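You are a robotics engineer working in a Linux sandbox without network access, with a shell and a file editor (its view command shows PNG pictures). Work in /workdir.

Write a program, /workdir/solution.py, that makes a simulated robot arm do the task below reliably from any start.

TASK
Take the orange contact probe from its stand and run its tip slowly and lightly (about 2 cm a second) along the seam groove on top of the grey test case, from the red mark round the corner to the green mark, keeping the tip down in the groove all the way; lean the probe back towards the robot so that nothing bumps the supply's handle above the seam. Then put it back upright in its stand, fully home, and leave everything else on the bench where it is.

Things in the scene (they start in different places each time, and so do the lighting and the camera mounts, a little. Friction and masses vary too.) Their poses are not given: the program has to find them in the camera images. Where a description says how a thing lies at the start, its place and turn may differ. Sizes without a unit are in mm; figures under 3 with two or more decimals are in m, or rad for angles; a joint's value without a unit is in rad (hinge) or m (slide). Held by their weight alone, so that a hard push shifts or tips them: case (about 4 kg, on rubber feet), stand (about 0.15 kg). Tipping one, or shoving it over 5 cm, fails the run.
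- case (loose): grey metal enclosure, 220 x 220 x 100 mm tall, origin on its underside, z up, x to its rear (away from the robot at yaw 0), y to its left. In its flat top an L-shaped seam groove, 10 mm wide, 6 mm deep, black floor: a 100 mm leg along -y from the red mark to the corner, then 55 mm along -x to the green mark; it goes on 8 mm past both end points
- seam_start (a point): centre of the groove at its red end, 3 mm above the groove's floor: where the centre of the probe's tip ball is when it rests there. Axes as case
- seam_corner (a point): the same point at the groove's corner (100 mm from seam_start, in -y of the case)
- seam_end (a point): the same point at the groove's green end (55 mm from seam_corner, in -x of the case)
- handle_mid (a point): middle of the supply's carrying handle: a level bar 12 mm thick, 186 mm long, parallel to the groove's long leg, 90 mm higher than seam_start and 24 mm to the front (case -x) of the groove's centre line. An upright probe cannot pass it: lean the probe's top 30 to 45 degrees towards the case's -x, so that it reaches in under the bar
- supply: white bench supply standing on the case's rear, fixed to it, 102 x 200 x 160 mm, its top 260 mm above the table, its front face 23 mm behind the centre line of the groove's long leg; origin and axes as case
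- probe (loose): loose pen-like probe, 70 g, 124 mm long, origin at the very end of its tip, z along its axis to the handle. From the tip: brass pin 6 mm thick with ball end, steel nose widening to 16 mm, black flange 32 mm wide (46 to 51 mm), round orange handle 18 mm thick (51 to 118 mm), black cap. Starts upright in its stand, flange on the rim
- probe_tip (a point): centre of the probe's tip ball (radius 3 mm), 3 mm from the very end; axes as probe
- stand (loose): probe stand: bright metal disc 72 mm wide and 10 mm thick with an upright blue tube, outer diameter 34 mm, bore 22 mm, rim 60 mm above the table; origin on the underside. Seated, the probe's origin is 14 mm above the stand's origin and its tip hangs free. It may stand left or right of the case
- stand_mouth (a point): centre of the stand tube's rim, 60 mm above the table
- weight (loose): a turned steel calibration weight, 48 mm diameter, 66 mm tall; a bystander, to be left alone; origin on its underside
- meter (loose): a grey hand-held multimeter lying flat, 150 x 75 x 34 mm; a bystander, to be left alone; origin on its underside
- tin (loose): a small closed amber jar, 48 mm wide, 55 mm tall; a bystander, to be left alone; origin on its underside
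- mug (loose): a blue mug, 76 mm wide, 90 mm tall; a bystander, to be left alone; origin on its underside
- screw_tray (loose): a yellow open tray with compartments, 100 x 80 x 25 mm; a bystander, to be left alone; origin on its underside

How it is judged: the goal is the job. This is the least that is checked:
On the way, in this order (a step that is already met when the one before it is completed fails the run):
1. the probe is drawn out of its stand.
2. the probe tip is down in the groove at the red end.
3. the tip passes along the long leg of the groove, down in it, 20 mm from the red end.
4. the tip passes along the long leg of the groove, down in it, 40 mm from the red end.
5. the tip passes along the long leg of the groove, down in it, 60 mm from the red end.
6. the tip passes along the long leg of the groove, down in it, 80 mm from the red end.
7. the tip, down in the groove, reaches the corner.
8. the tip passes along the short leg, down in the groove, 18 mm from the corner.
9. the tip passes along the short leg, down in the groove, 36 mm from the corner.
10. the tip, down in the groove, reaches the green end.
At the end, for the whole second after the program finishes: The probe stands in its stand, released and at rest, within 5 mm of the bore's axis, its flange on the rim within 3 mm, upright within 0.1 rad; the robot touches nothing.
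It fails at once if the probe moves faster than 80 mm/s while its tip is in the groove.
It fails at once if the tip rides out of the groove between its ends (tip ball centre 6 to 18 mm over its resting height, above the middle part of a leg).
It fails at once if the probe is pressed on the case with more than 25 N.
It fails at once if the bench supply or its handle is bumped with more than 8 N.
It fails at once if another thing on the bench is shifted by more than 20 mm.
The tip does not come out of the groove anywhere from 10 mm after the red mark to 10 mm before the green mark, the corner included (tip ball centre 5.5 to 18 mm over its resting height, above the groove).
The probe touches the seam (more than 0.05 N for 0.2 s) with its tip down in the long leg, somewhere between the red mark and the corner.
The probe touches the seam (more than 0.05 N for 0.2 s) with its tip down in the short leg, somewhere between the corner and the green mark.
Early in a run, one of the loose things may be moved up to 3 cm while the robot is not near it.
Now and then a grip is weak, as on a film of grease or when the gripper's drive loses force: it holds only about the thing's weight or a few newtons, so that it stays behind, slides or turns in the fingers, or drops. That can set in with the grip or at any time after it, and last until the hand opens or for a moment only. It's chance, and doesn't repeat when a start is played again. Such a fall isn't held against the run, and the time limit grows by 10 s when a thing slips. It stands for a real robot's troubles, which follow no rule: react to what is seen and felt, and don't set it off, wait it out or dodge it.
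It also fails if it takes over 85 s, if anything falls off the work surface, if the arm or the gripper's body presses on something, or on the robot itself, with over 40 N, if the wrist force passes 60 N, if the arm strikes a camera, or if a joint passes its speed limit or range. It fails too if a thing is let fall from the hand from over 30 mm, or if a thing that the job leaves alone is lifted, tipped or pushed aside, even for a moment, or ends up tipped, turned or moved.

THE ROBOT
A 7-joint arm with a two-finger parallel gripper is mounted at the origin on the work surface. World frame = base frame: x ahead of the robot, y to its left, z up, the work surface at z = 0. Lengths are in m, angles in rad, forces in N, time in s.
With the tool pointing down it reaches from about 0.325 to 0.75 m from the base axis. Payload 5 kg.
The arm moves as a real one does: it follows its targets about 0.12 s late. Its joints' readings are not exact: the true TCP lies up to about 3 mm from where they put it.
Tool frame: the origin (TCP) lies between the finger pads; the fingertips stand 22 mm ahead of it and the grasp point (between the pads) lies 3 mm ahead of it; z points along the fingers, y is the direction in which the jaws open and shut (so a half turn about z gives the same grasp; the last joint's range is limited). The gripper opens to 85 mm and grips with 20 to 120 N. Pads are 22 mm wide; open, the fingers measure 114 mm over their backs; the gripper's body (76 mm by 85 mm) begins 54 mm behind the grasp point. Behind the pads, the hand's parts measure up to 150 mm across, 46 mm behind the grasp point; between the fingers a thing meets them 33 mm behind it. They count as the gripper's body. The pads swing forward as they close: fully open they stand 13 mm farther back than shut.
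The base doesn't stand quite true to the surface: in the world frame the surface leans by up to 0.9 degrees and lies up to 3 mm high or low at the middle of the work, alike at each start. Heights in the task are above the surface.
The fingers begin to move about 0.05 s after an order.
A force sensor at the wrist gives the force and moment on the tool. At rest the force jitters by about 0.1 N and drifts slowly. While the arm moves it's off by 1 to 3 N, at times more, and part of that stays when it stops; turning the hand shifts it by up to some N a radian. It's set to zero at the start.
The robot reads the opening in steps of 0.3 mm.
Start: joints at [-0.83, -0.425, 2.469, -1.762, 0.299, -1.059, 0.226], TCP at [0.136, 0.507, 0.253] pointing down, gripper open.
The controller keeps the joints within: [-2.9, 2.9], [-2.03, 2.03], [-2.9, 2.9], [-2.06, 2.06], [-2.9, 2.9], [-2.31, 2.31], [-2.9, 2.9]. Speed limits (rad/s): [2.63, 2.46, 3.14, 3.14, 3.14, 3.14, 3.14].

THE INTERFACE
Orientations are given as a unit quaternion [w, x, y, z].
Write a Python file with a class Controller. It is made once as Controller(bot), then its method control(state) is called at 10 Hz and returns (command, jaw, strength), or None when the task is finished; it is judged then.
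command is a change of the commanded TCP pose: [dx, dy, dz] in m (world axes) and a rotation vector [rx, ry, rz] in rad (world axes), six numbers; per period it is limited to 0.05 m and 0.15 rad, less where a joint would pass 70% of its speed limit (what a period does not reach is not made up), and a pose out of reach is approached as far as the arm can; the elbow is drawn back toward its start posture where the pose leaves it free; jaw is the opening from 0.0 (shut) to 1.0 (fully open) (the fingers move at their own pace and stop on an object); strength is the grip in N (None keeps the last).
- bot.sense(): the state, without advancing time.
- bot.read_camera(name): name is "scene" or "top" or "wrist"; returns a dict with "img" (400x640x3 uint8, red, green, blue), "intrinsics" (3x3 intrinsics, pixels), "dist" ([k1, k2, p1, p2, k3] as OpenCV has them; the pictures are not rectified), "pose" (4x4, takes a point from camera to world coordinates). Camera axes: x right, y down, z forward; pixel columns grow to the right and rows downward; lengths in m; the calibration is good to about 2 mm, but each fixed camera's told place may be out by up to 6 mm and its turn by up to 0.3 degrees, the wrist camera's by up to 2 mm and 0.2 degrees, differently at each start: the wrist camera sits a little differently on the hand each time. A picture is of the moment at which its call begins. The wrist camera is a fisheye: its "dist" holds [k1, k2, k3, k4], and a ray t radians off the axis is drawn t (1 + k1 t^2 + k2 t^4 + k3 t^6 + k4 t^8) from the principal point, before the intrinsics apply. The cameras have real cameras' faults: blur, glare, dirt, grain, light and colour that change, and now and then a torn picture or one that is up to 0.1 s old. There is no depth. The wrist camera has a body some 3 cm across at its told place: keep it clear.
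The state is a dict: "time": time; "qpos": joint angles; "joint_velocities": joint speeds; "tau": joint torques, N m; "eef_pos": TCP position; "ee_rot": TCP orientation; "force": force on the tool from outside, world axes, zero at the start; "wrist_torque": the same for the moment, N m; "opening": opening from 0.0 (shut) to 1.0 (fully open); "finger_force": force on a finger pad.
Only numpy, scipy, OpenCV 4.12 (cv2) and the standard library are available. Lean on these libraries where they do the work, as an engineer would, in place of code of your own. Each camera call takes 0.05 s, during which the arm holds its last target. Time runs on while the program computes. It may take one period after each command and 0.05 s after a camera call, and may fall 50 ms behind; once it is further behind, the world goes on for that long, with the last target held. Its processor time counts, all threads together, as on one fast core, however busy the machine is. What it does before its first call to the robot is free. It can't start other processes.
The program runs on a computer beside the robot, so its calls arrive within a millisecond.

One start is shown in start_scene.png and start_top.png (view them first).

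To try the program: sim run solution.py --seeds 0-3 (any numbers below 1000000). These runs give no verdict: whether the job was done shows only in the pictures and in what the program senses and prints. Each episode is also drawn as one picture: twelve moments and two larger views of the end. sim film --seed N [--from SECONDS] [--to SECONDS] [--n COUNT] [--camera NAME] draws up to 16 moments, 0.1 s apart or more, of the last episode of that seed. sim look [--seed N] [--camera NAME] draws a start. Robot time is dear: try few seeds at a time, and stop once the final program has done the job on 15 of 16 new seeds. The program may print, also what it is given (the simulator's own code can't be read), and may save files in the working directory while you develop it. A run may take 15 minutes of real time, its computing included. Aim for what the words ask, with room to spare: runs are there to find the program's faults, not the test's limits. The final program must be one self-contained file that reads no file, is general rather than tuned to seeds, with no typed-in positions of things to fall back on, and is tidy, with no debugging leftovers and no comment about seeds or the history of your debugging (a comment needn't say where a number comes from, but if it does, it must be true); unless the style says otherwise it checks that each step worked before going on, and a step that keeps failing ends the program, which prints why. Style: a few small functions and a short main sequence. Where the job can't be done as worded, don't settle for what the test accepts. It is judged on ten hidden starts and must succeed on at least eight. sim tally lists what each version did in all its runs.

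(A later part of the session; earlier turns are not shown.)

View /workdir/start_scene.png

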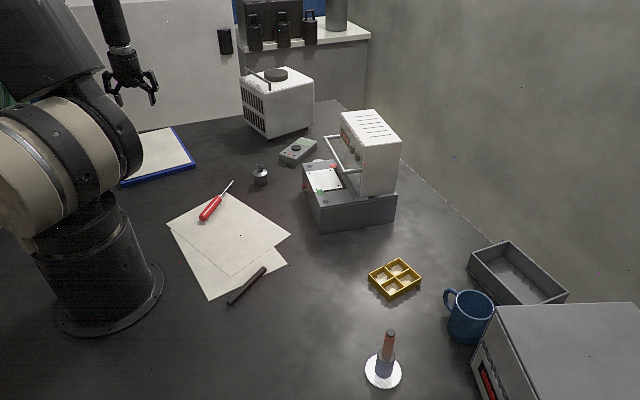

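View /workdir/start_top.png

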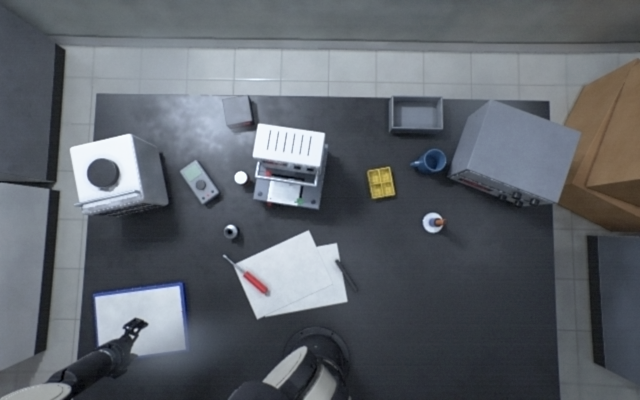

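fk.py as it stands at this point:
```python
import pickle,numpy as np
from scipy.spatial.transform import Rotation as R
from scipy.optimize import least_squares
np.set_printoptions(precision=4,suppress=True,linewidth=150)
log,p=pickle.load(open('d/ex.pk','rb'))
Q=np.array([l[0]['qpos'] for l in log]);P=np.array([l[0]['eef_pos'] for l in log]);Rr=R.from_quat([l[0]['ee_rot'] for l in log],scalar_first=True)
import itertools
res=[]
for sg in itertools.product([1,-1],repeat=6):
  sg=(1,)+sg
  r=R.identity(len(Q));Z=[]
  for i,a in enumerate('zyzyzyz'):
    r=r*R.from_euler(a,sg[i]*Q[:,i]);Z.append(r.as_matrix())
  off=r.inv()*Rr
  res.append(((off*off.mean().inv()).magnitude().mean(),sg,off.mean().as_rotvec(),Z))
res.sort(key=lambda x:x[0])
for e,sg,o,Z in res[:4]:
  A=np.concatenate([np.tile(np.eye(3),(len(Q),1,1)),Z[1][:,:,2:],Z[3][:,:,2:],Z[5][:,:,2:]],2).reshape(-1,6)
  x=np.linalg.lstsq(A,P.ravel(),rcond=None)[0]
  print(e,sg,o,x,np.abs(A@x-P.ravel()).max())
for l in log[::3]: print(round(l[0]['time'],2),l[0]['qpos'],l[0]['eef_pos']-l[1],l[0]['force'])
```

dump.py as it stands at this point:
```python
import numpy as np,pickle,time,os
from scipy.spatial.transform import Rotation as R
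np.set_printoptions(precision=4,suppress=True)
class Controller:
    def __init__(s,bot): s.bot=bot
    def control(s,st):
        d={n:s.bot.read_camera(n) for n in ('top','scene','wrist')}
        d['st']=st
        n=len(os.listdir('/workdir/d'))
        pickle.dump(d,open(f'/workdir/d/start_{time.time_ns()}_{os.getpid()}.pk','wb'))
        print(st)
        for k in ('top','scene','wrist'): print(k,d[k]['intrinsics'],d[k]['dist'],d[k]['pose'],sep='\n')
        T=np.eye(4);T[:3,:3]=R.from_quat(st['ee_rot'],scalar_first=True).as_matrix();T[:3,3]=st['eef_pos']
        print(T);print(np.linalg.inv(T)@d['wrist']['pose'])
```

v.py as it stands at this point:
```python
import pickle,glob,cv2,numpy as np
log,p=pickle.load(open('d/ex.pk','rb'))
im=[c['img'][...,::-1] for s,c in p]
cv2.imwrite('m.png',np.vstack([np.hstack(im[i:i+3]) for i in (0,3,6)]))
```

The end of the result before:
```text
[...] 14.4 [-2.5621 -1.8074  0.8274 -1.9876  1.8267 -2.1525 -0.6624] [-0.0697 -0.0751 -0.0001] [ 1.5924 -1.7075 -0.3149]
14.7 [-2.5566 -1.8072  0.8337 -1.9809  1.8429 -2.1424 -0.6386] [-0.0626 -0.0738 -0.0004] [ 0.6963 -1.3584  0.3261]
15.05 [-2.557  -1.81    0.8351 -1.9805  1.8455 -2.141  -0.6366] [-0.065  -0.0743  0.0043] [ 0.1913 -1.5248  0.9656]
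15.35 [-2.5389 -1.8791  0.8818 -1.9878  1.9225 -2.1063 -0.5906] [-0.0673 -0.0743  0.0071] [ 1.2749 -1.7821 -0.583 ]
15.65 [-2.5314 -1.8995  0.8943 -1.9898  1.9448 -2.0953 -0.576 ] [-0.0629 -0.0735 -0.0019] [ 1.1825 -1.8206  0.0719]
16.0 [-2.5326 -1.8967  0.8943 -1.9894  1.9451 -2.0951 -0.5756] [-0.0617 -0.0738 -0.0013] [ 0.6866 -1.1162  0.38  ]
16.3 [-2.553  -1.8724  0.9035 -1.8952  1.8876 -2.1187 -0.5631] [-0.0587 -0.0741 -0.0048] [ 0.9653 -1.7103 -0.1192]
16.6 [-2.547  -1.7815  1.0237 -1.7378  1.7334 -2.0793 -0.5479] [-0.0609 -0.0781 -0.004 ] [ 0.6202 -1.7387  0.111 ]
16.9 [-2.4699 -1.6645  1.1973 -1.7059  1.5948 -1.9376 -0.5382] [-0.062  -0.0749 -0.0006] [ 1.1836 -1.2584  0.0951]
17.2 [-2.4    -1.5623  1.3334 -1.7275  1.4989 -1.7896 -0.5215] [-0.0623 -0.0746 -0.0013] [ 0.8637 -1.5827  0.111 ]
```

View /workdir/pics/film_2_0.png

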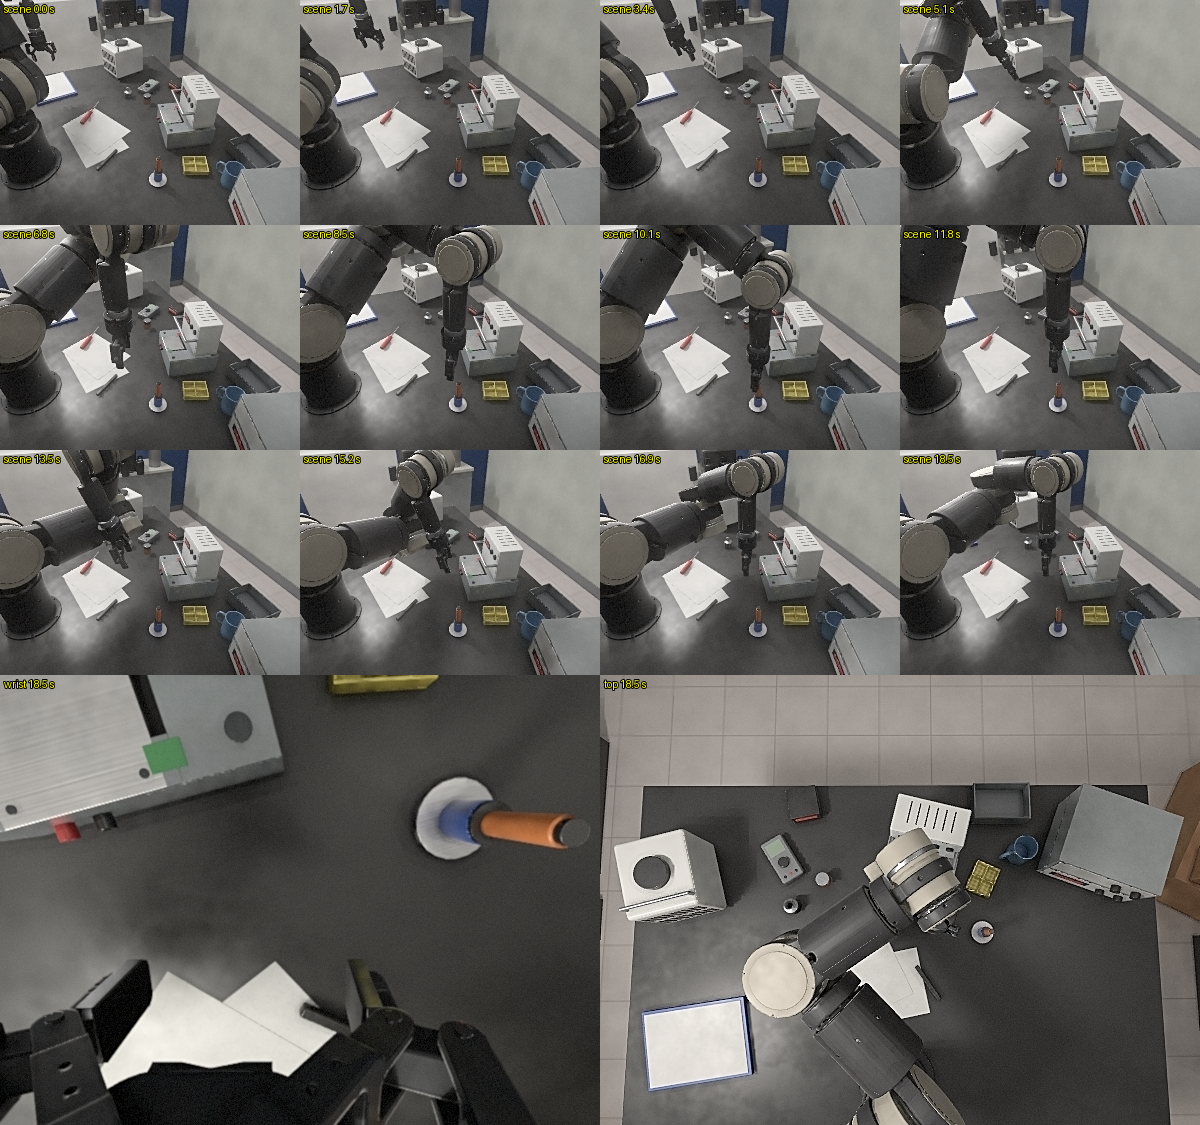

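```bash
cd /workdir; cat > fk.py <<'E'
import pickle,numpy as np
from scipy.spatial.transform import Rotation as R
np.set_printoptions(precision=4,suppress=True,linewidth=150)
log,p=pickle.load(open('d/ex.pk','rb'))
Q=np.array([l[0]['qpos'] for l in log]);P=np.array([l[0]['eef_pos'] for l in log])
sg=(1,1,1,-1,1,-1,1)
r=R.identity(len(Q));Z=[r.as_matrix()]
for i,a in enumerate('zyzyzyz'):
    r=r*R.from_euler(a,sg[i]*Q[:,i]);Z.append(r.as_matrix())
A=np.concatenate(Z,2).reshape(-1,24)
x=np.linalg.lstsq(A,P.ravel(),rcond=1e-8)[0]
print(x.reshape(8,3),np.abs(A@x-P.ravel()).max())
E
python3 fk.py
```

```text
[[ 0.     -0.      0.1813]
 [ 0.      0.0552  0.1813]
 [-0.      0.0552  0.2106]
 [ 0.     -0.0478  0.2106]
 [ 0.     -0.0478  0.1701]
 [ 0.     -0.0346  0.1701]
 [-0.     -0.0346  0.1755]
 [ 0.     -0.      0.1755]] 1.27675647831893e-15
```

```bash
cd /workdir; cat > kin.py <<'E'
import numpy as np
from scipy.spatial.transform import Rotation as R
np.set_printoptions(precision=3,suppress=True,linewidth=150)
AX=np.array([[0,0,1],[0,1,0],[0,0,1],[0,-1,0],[0,0,1],[0,-1,0],[0,0,1.]])
OFF=np.array([[0,0,.1813],[0,.0552,.1813],[0,.0552,.2106],[0,-.0478,.2106],[0,-.0478,.1701],[0,-.0346,.1701],[0,-.0346,.1755],[0,0,.1755]])
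LIM=np.array([2.9,2.03,2.9,2.06,2.9,2.31,2.9]);Q0=np.array([-0.83,-0.425,2.469,-1.762,0.299,-1.059,0.226])
def fk(q):
    r=np.eye(3);p=OFF[0].copy();o=[];a=[]
    M=R.from_rotvec(AX*q[:,None]).as_matrix()
    for i in range(7):
        o.append(p.copy());a.append(r@AX[i]);r=r@M[i];p=p+r@OFF[i+1]
    a=np.array(a);J=np.vstack([np.cross(a,p-np.array(o)).T,a.T])
    return p,r@np.diag([-1,-1,1.]),J,np.array(o)
def step(q,p,r,k=.05):
    q=q.copy()
    for it in range(4):
        pp,rr,J,_=fk(q);e=np.r_[p-pp,R.from_matrix(r@rr.T).as_rotvec()]
        Ji=J.T@np.linalg.inv(J@J.T+1e-5*np.eye(6))
        q=np.clip(q+Ji@e+(k*(np.eye(7)-Ji@J)@(Q0-q) if it==0 else 0),-LIM,LIM)
    return q
if __name__=='__main__':
    import pickle
    log,_=pickle.load(open('d/ex.pk','rb'))
    for i in list(range(17,23))+list(range(70,76))+list(range(97,102)):
        q=log[i][0]['qpos'];J=fk(q)[2];n=np.linalg.svd(J)[2][-1]
        print(i,n@(log[i+1][0]['qpos']-q),n@(Q0-q))
E
python3 kin.py; sed -i '/print/d' dump.py; rm d/start*; for s in $(seq 0 23); do sim run dump.py --seeds $s >/dev/null; mv d/start_* d/s$s.pk; done; ls d
```

```text
17 -0.029674014137189078 -0.6027334791096689
18 -0.026559247703522526 -0.5467225412986912
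19 -0.02358032256661922 -0.49481074490962845
20 -0.02094513732907456 -0.44902682595914356
21 -0.019213661975113754 -0.4092970207937302
22 -0.021651374885175573 -0.37276484462465914
70 0.05102880883327577 2.111379421253438
71 0.050396279436258996 2.056226642915416
72 0.04762370635548055 2.003756548295294
73 0.043466533238527005 1.9542357969864093
74 0.03984334365349601 1.9085107419303051
75 0.04549298818442212 1.8664394636595598
97 0.01496214685425936 0.639264589250298
98 0.015043780981271512 0.6200294564895441
99 0.013263460364806079 0.5992447617933517
100 0.014015765430186036 0.581059068073364
101 0.010391271467484878 0.5625722190335574
ex.pk
s0.pk
s1.pk
s10.pk
s11.pk
s12.pk
s13.pk
s14.pk
s15.pk
s16.pk
s17.pk
s18.pk
s19.pk
s2.pk
s20.pk
s21.pk
s22.pk
s23.pk
s3.pk
s4.pk
s5.pk
s6.pk
s7.pk
s8.pk
s9.pk
```

```bash
cd /workdir; cat > vis.py <<'E'
import numpy as np,cv2,pickle
np.set_printoptions(precision=4,suppress=True,linewidth=150)
def project(cam,pts):
    c=(np.asarray(pts)-cam['pose'][:3,3])@cam['pose'][:3,:3]
    xy=c[...,:2]/np.maximum(c[...,2:],1e-3);r=np.linalg.norm(xy,axis=-1,keepdims=True)+1e-9;d=cam['dist']
    if len(d)==4:
        t=np.arctan(r);s=t*np.polyval([*d[::-1],1],t*t)/r
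    else: s=np.polyval([d[4],d[1],d[0],1],r*r)
    K=cam['intrinsics'];return xy*s*K[[0,1],[0,1]]+K[:2,2]
def rect(cam,c,yaw,hx,hy,res,img=None):
    a,b=np.meshgrid(np.arange(hx,-hx-1e-9,-res),np.arange(hy,-hy-1e-9,-res),indexing='ij')
    P=np.stack([c[0]+a*np.cos(yaw)-b*np.sin(yaw),c[1]+a*np.sin(yaw)+b*np.cos(yaw),0*a+c[2]],-1)
    return cv2.remap(cam['img'] if img is None else img,project(cam,P).astype('f4'),None,cv2.INTER_CUBIC)
E
cat > v.py <<'E'
from vis import *
d=pickle.load(open('d/s0.pk','rb'));log,p=pickle.load(open('d/ex.pk','rb'))
a=[rect(d[k],[.752,-.081,.26],-.25,.1,.15,.0005) for k in('top','scene')]
b=[rect(p[k][1],[.655,-.045,.1],-.25,.1,.15,.0005) for k in(6,7)]
cv2.imwrite('m.png',np.vstack([np.hstack(a),np.hstack(b)])[...,::-1])
cv2.imwrite('m2.png',np.vstack([np.hstack([pickle.load(open(f'd/s{i*4+j}.pk','rb'))['scene']['img'][80:,160:] for j in range(4)]) for i in range(6)])[...,::-1])
E
python3 v.py
```

View /workdir/m.png

View /workdir/m2.png

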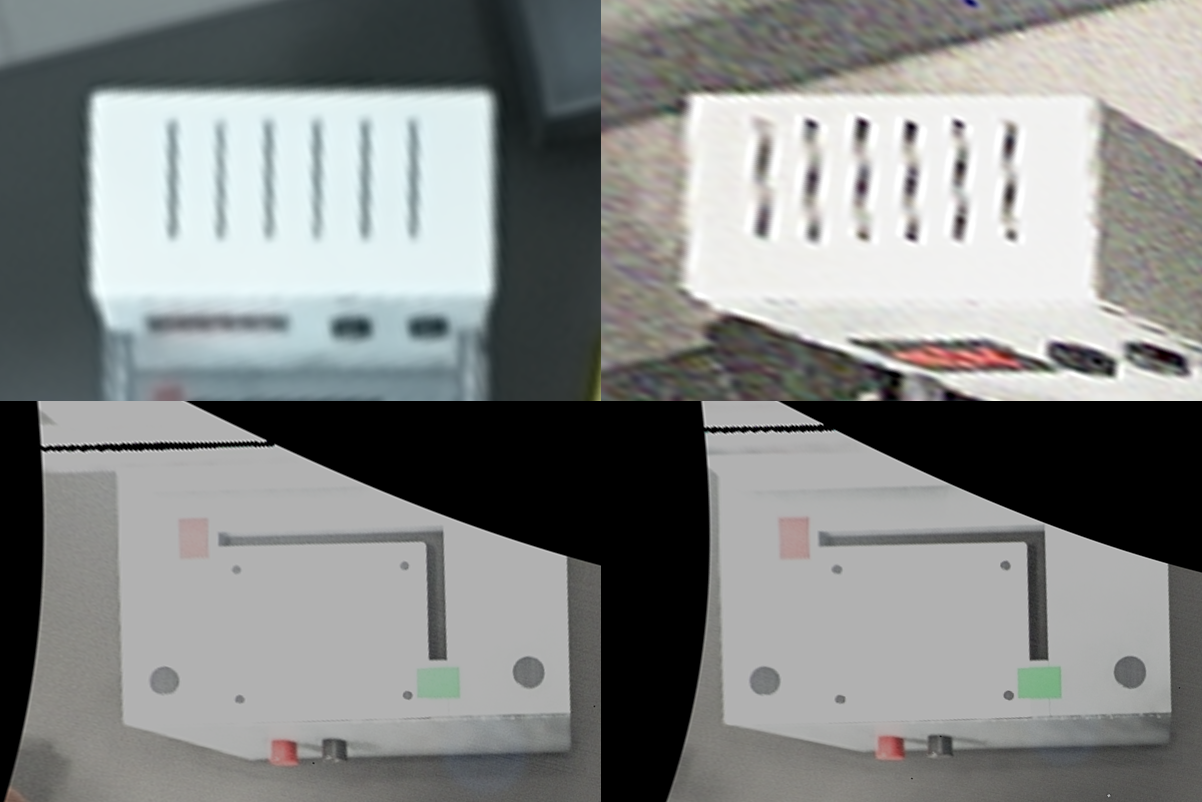

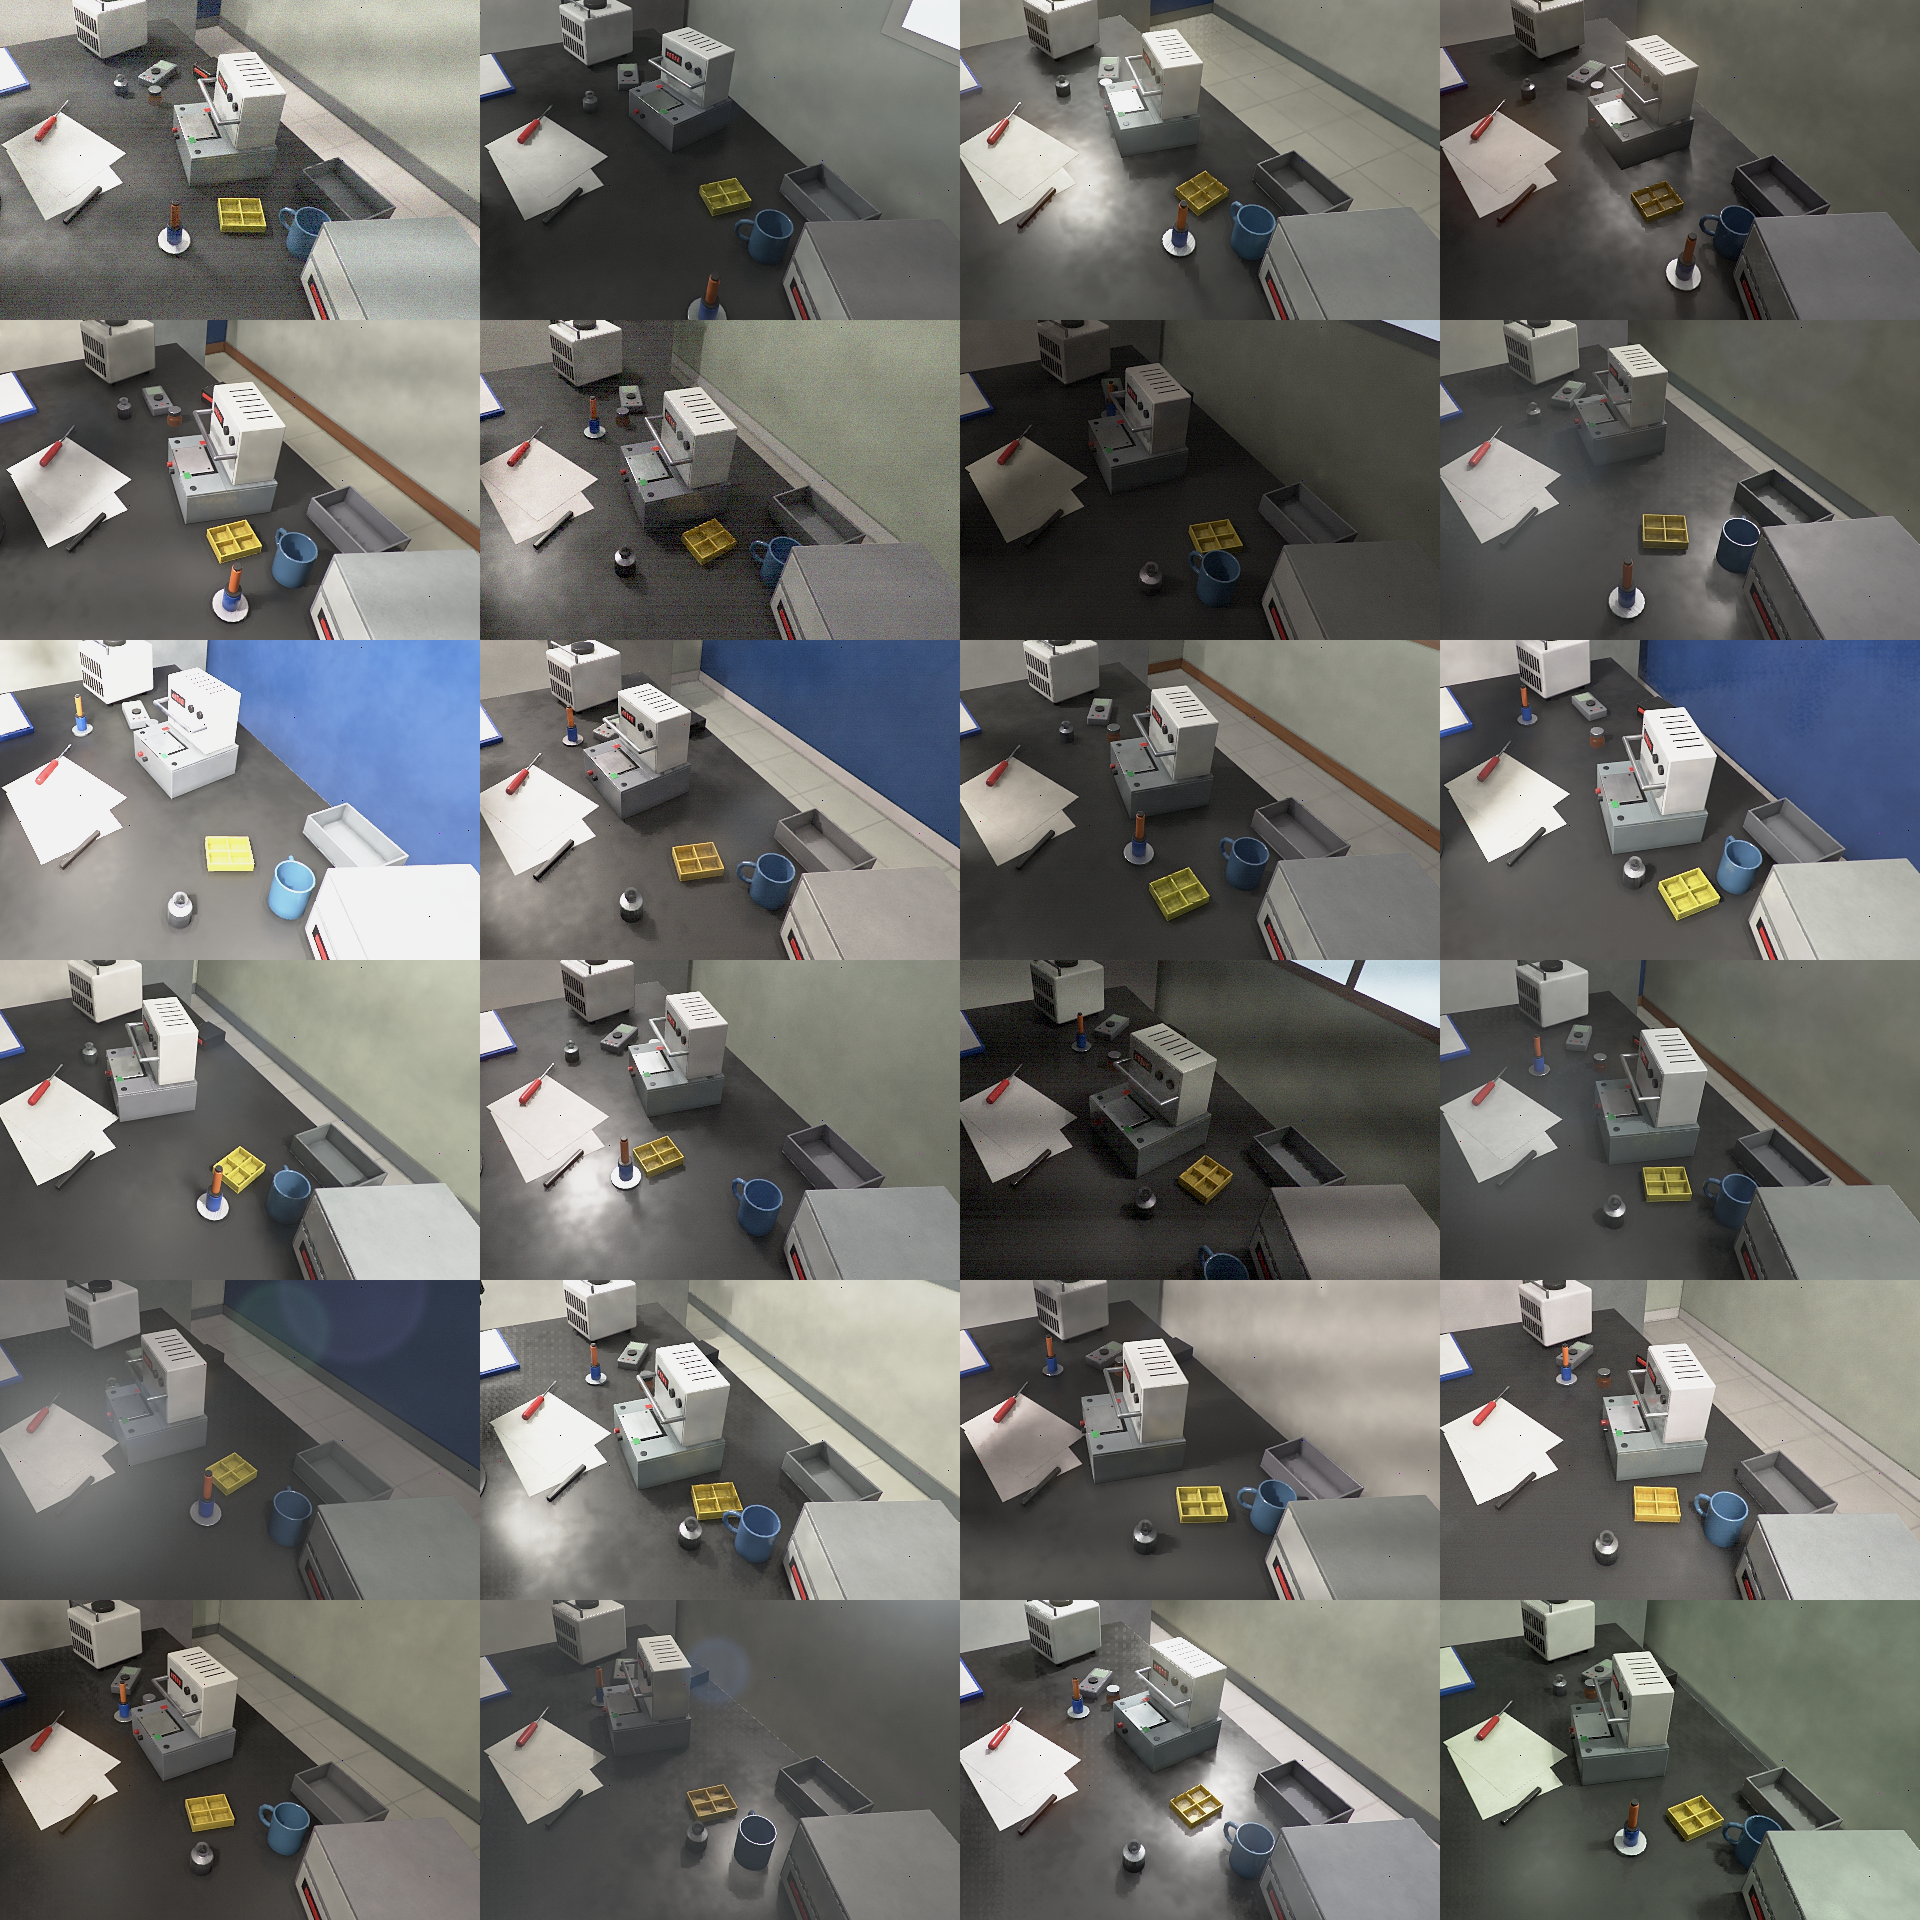

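```bash
cd /workdir; cat > coarse.py <<'E'
from vis import *
import time
from scipy.spatial.transform import Rotation as R
def blur(a,s): return cv2.GaussianBlur(a,(0,0),s)
def plan(cam,img,xs,ys,z):
    P=np.stack(np.broadcast_arrays(xs[:,None],ys[None],z),-1)
    return cv2.remap(img,project(cam,P).astype('f4'),None,cv2.INTER_LINEAR,borderMode=cv2.BORDER_REPLICATE)
def grey(cam): return cam['img'].astype('f4').mean(2)
def match(view,t):
    h=t.shape[0]//2
    return np.pad(cv2.matchTemplate(view,t,cv2.TM_CCOEFF_NORMED),h)
def find_case(cams):
    res=.003;xs=np.arange(.35,1.0,res);ys=np.arange(-.5,.5,res)
    hp=lambda a:blur(a,.7)-blur(a,2.5)
    V=[]
    for c in cams:
        v=hp(plan(c,grey(c),xs,ys,.26));V.append(v/np.sqrt(blur(v*v,5)+1))
    g=np.arange(-30,31)*res;best=(-1,)
    for yaw in np.arange(-.6,.61,.05):
        x=g[:,None]*np.cos(yaw)+g*np.sin(yaw);y=-g[:,None]*np.sin(yaw)+g*np.cos(yaw)
        t=-hp(((abs(x)<.03)&(abs(y)<.072)&(abs(y%.024-.012)<.003)).astype('f4'))
        S=[match(v,t) for v in V]
        s=S[0]+cv2.dilate(S[1],np.ones((7,7)))
        i,j=np.unravel_index(s.argmax(),s.shape)
        if s[i,j]>best[0]:
            s2=s.copy();s2[max(i-4,0):i+5,max(j-4,0):j+5]=0
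            best=(s[i,j],xs[i],ys[j],yaw,S[0][i,j],s2.max())
    return best
def tints(cam):
    r,g,b=cv2.split(blur(cam['img'].astype('f4'),.8));s=r+g+b+30
    o=(r-b)/s;o-=np.median(o)
    return np.minimum(o,2*((r-g)/s-np.median((r-g)/s))),-o
def find_stand(cams):
    res=.004;xs=np.arange(.1,.85,res);ys=np.arange(-.7,.7,res)
    g=np.arange(-12,13)*res;r=np.hypot(g[:,None],g);t=blur(((r<.036)*1.-.6*(r<.015)).astype('f4'),.7)
    S=[]
    for c in cams:
        o,b=tints(c);o=np.clip(o-blur(o,8),0,.1)*10;b=np.clip(b-blur(b,8),0,.1)*10
        disc=match(plan(c,grey(c),xs,ys,.01),t)
        O=np.mean([plan(c,o,xs,ys,z) for z in(.08,.1,.12)],0);B=np.mean([plan(c,b,xs,ys,z) for z in(.025,.04)],0)
        S.append(np.maximum(disc,0)+np.sqrt(O*(B+.1)))
    s=cv2.dilate(S[0],np.ones((3,3)))+cv2.dilate(S[1],np.ones((5,5)))+.01*S[0]
    out=[]
    for k in range(2):
        i,j=np.unravel_index(s.argmax(),s.shape);out.append([s[i,j],xs[i],ys[j],S[0][i,j]]);s[max(i-12,0):i+13,max(j-12,0):j+13]=0
    return np.array(out).ravel()
if __name__=='__main__':
  for s in range(24):
    d=pickle.load(open(f'd/s{s}.pk','rb'));t=time.time();c=[d['top'],d['scene']]
    a=np.array(find_case(c));t1=time.time();b=find_stand(c)
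    cor=a[1:3]+R.from_euler('z',a[3]).apply([-.08,-.045,0])[:2]
    print(s,a.round(3),cor.round(3),b.round(3),round(t1-t,2),round(time.time()-t1,2))
E
python3 coarse.py
```

```text
0 [ 1.11   0.764 -0.08  -0.25   0.552  0.941] [ 0.675 -0.104] [ 3.074  0.464 -0.272  1.289  1.388  0.748  0.412  0.665] 0.08 0.11
1 [1.032 0.77  0.136 0.2   0.439 0.93 ] [0.701 0.076] [ 2.827  0.48  -0.452  1.454  1.26   0.68   0.496  0.476] 0.08 0.1
2 [ 1.04   0.755  0.043 -0.2    0.536  0.957] [0.668 0.015] [ 3.242  0.56  -0.32   1.607  1.449  0.664 -0.232  0.69 ] 0.08 0.11
3 [1.084 0.749 0.016 0.    0.532 0.943] [ 0.669 -0.029] [ 3.069  0.568 -0.416  1.672  1.575  0.596 -0.248  0.745] 0.08 0.12
4 [ 1.127  0.713 -0.095 -0.2    0.55   0.954] [ 0.626 -0.123] [ 3.286  0.512 -0.384  1.547  1.364  0.244  0.472  0.681] 0.1 0.14
5 [ 1.044  0.68  -0.095 -0.1    0.523  0.875] [ 0.596 -0.132] [ 2.679  0.516  0.252  1.008  1.811  0.608 -0.292  0.843] 0.11 0.13
6 [ 1.043  0.668  0.043 -0.05   0.566  1.   ] [0.586 0.002] [2.577 0.628 0.296 1.273 1.478 0.232 0.46  0.647] 0.09 0.11
7 [ 0.995  0.734  0.112 -0.15   0.499  0.88 ] [0.648 0.079] [ 3.234  0.44  -0.38   1.598  1.304  0.736 -0.36   0.794] 0.08 0.1
8 [1.006 0.725 0.115 0.15  0.565 0.927] [0.653 0.059] [ 3.341  0.424  0.416  1.597  1.306  0.636 -0.256  0.666] 0.08 0.11
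9 [0.771 0.656 0.118 0.15  0.259 0.748] [0.584 0.062] [2.478 0.488 0.392 0.765 1.483 0.68  0.408 0.793] 0.08 0.1
10 [ 1.035  0.734 -0.026 -0.2    0.523  1.009] [ 0.647 -0.054] [ 2.927  0.516 -0.212  1.178  1.338  0.556 -0.348  0.606] 0.08 0.12
11 [ 1.081  0.665 -0.134 -0.25   0.458  0.909] [ 0.576 -0.158] [ 3.008  0.44   0.448  1.109  1.392  0.552 -0.36   0.695] 0.08 0.11
12 [ 0.978  0.638  0.103 -0.15   0.487  0.829] [0.552 0.07 ] [ 2.859  0.552 -0.316  1.01   1.333  0.252  0.472  0.744] 0.08 0.11
13 [ 1.116  0.743  0.085 -0.1    0.58   0.945] [0.659 0.048] [ 2.517  0.432 -0.18   1.104  1.286  0.656  0.456  0.453] 0.08 0.11
14 [ 1.104  0.668 -0.077  0.2    0.559  0.934] [ 0.599 -0.137] [3.246 0.576 0.388 1.442 1.597 0.24  0.472 0.772] 0.08 0.11
15 [ 1.033  0.704 -0.098 -0.25   0.487  0.873] [ 0.615 -0.122] [ 3.19   0.46   0.288  1.44   1.363  0.58  -0.072  0.573] 0.08 0.11
16 [ 1.037  0.623  0.031 -0.1    0.502  0.886] [ 0.539 -0.006] [ 2.858  0.552 -0.28   1.03   1.287  0.652 -0.204  0.639] 0.08 0.13
17 [ 1.025  0.626 -0.08  -0.05   0.552  0.849] [ 0.544 -0.121] [ 2.93   0.488  0.312  1.217  1.371  0.58  -0.38   0.532] 0.11 0.13
18 [ 0.62   0.602 -0.113 -0.25   0.152  0.592] [ 0.513 -0.137] [3.451 0.46  0.38  1.707 1.373 0.256 0.468 0.591] 0.09 0.11
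19 [ 1.158  0.731 -0.08  -0.25   0.56   1.   ] [ 0.642 -0.104] [3.391 0.556 0.32  1.497 1.389 0.668 0.504 0.734] 0.08 0.11
20 [1.158 0.704 0.025 0.    0.543 0.987] [ 0.624 -0.02 ] [2.762 0.536 0.224 1.209 1.349 0.58  0.396 0.628] 0.1 0.14
21 [ 0.913  0.68   0.1   -0.2    0.479  0.895] [0.593 0.072] [ 2.184  0.544  0.312  1.086  1.266  0.62  -0.244  0.745] 0.11 0.11
22 [0.921 0.776 0.025 0.1   0.519 0.806] [ 0.701 -0.028] [ 2.83   0.524  0.24   1.056  1.674  0.636 -0.252  0.742] 0.08 0.11
23 [ 1.056  0.647 -0.017 -0.2    0.55   0.922] [ 0.56  -0.045] [ 2.859  0.5   -0.284  1.115  1.501  0.656 -0.284  0.661] 0.08 0.13
```

```bash
cd /workdir; cat > v.py <<'E'
from coarse import *
rows=[]
for s in range(24):
    d=pickle.load(open(f'd/s{s}.pk','rb'));c=[d['top'],d['scene']]
    a=np.array(find_case(c))
    rows.append(np.hstack([rect(k,[a[1],a[2],.26],a[3],.1,.12,.0012) for k in c]))
cv2.imwrite('m.png',np.vstack([np.hstack(rows[i:i+4]) for i in range(0,24,4)])[...,::-1])
E
python3 v.py
```

View /workdir/m.png

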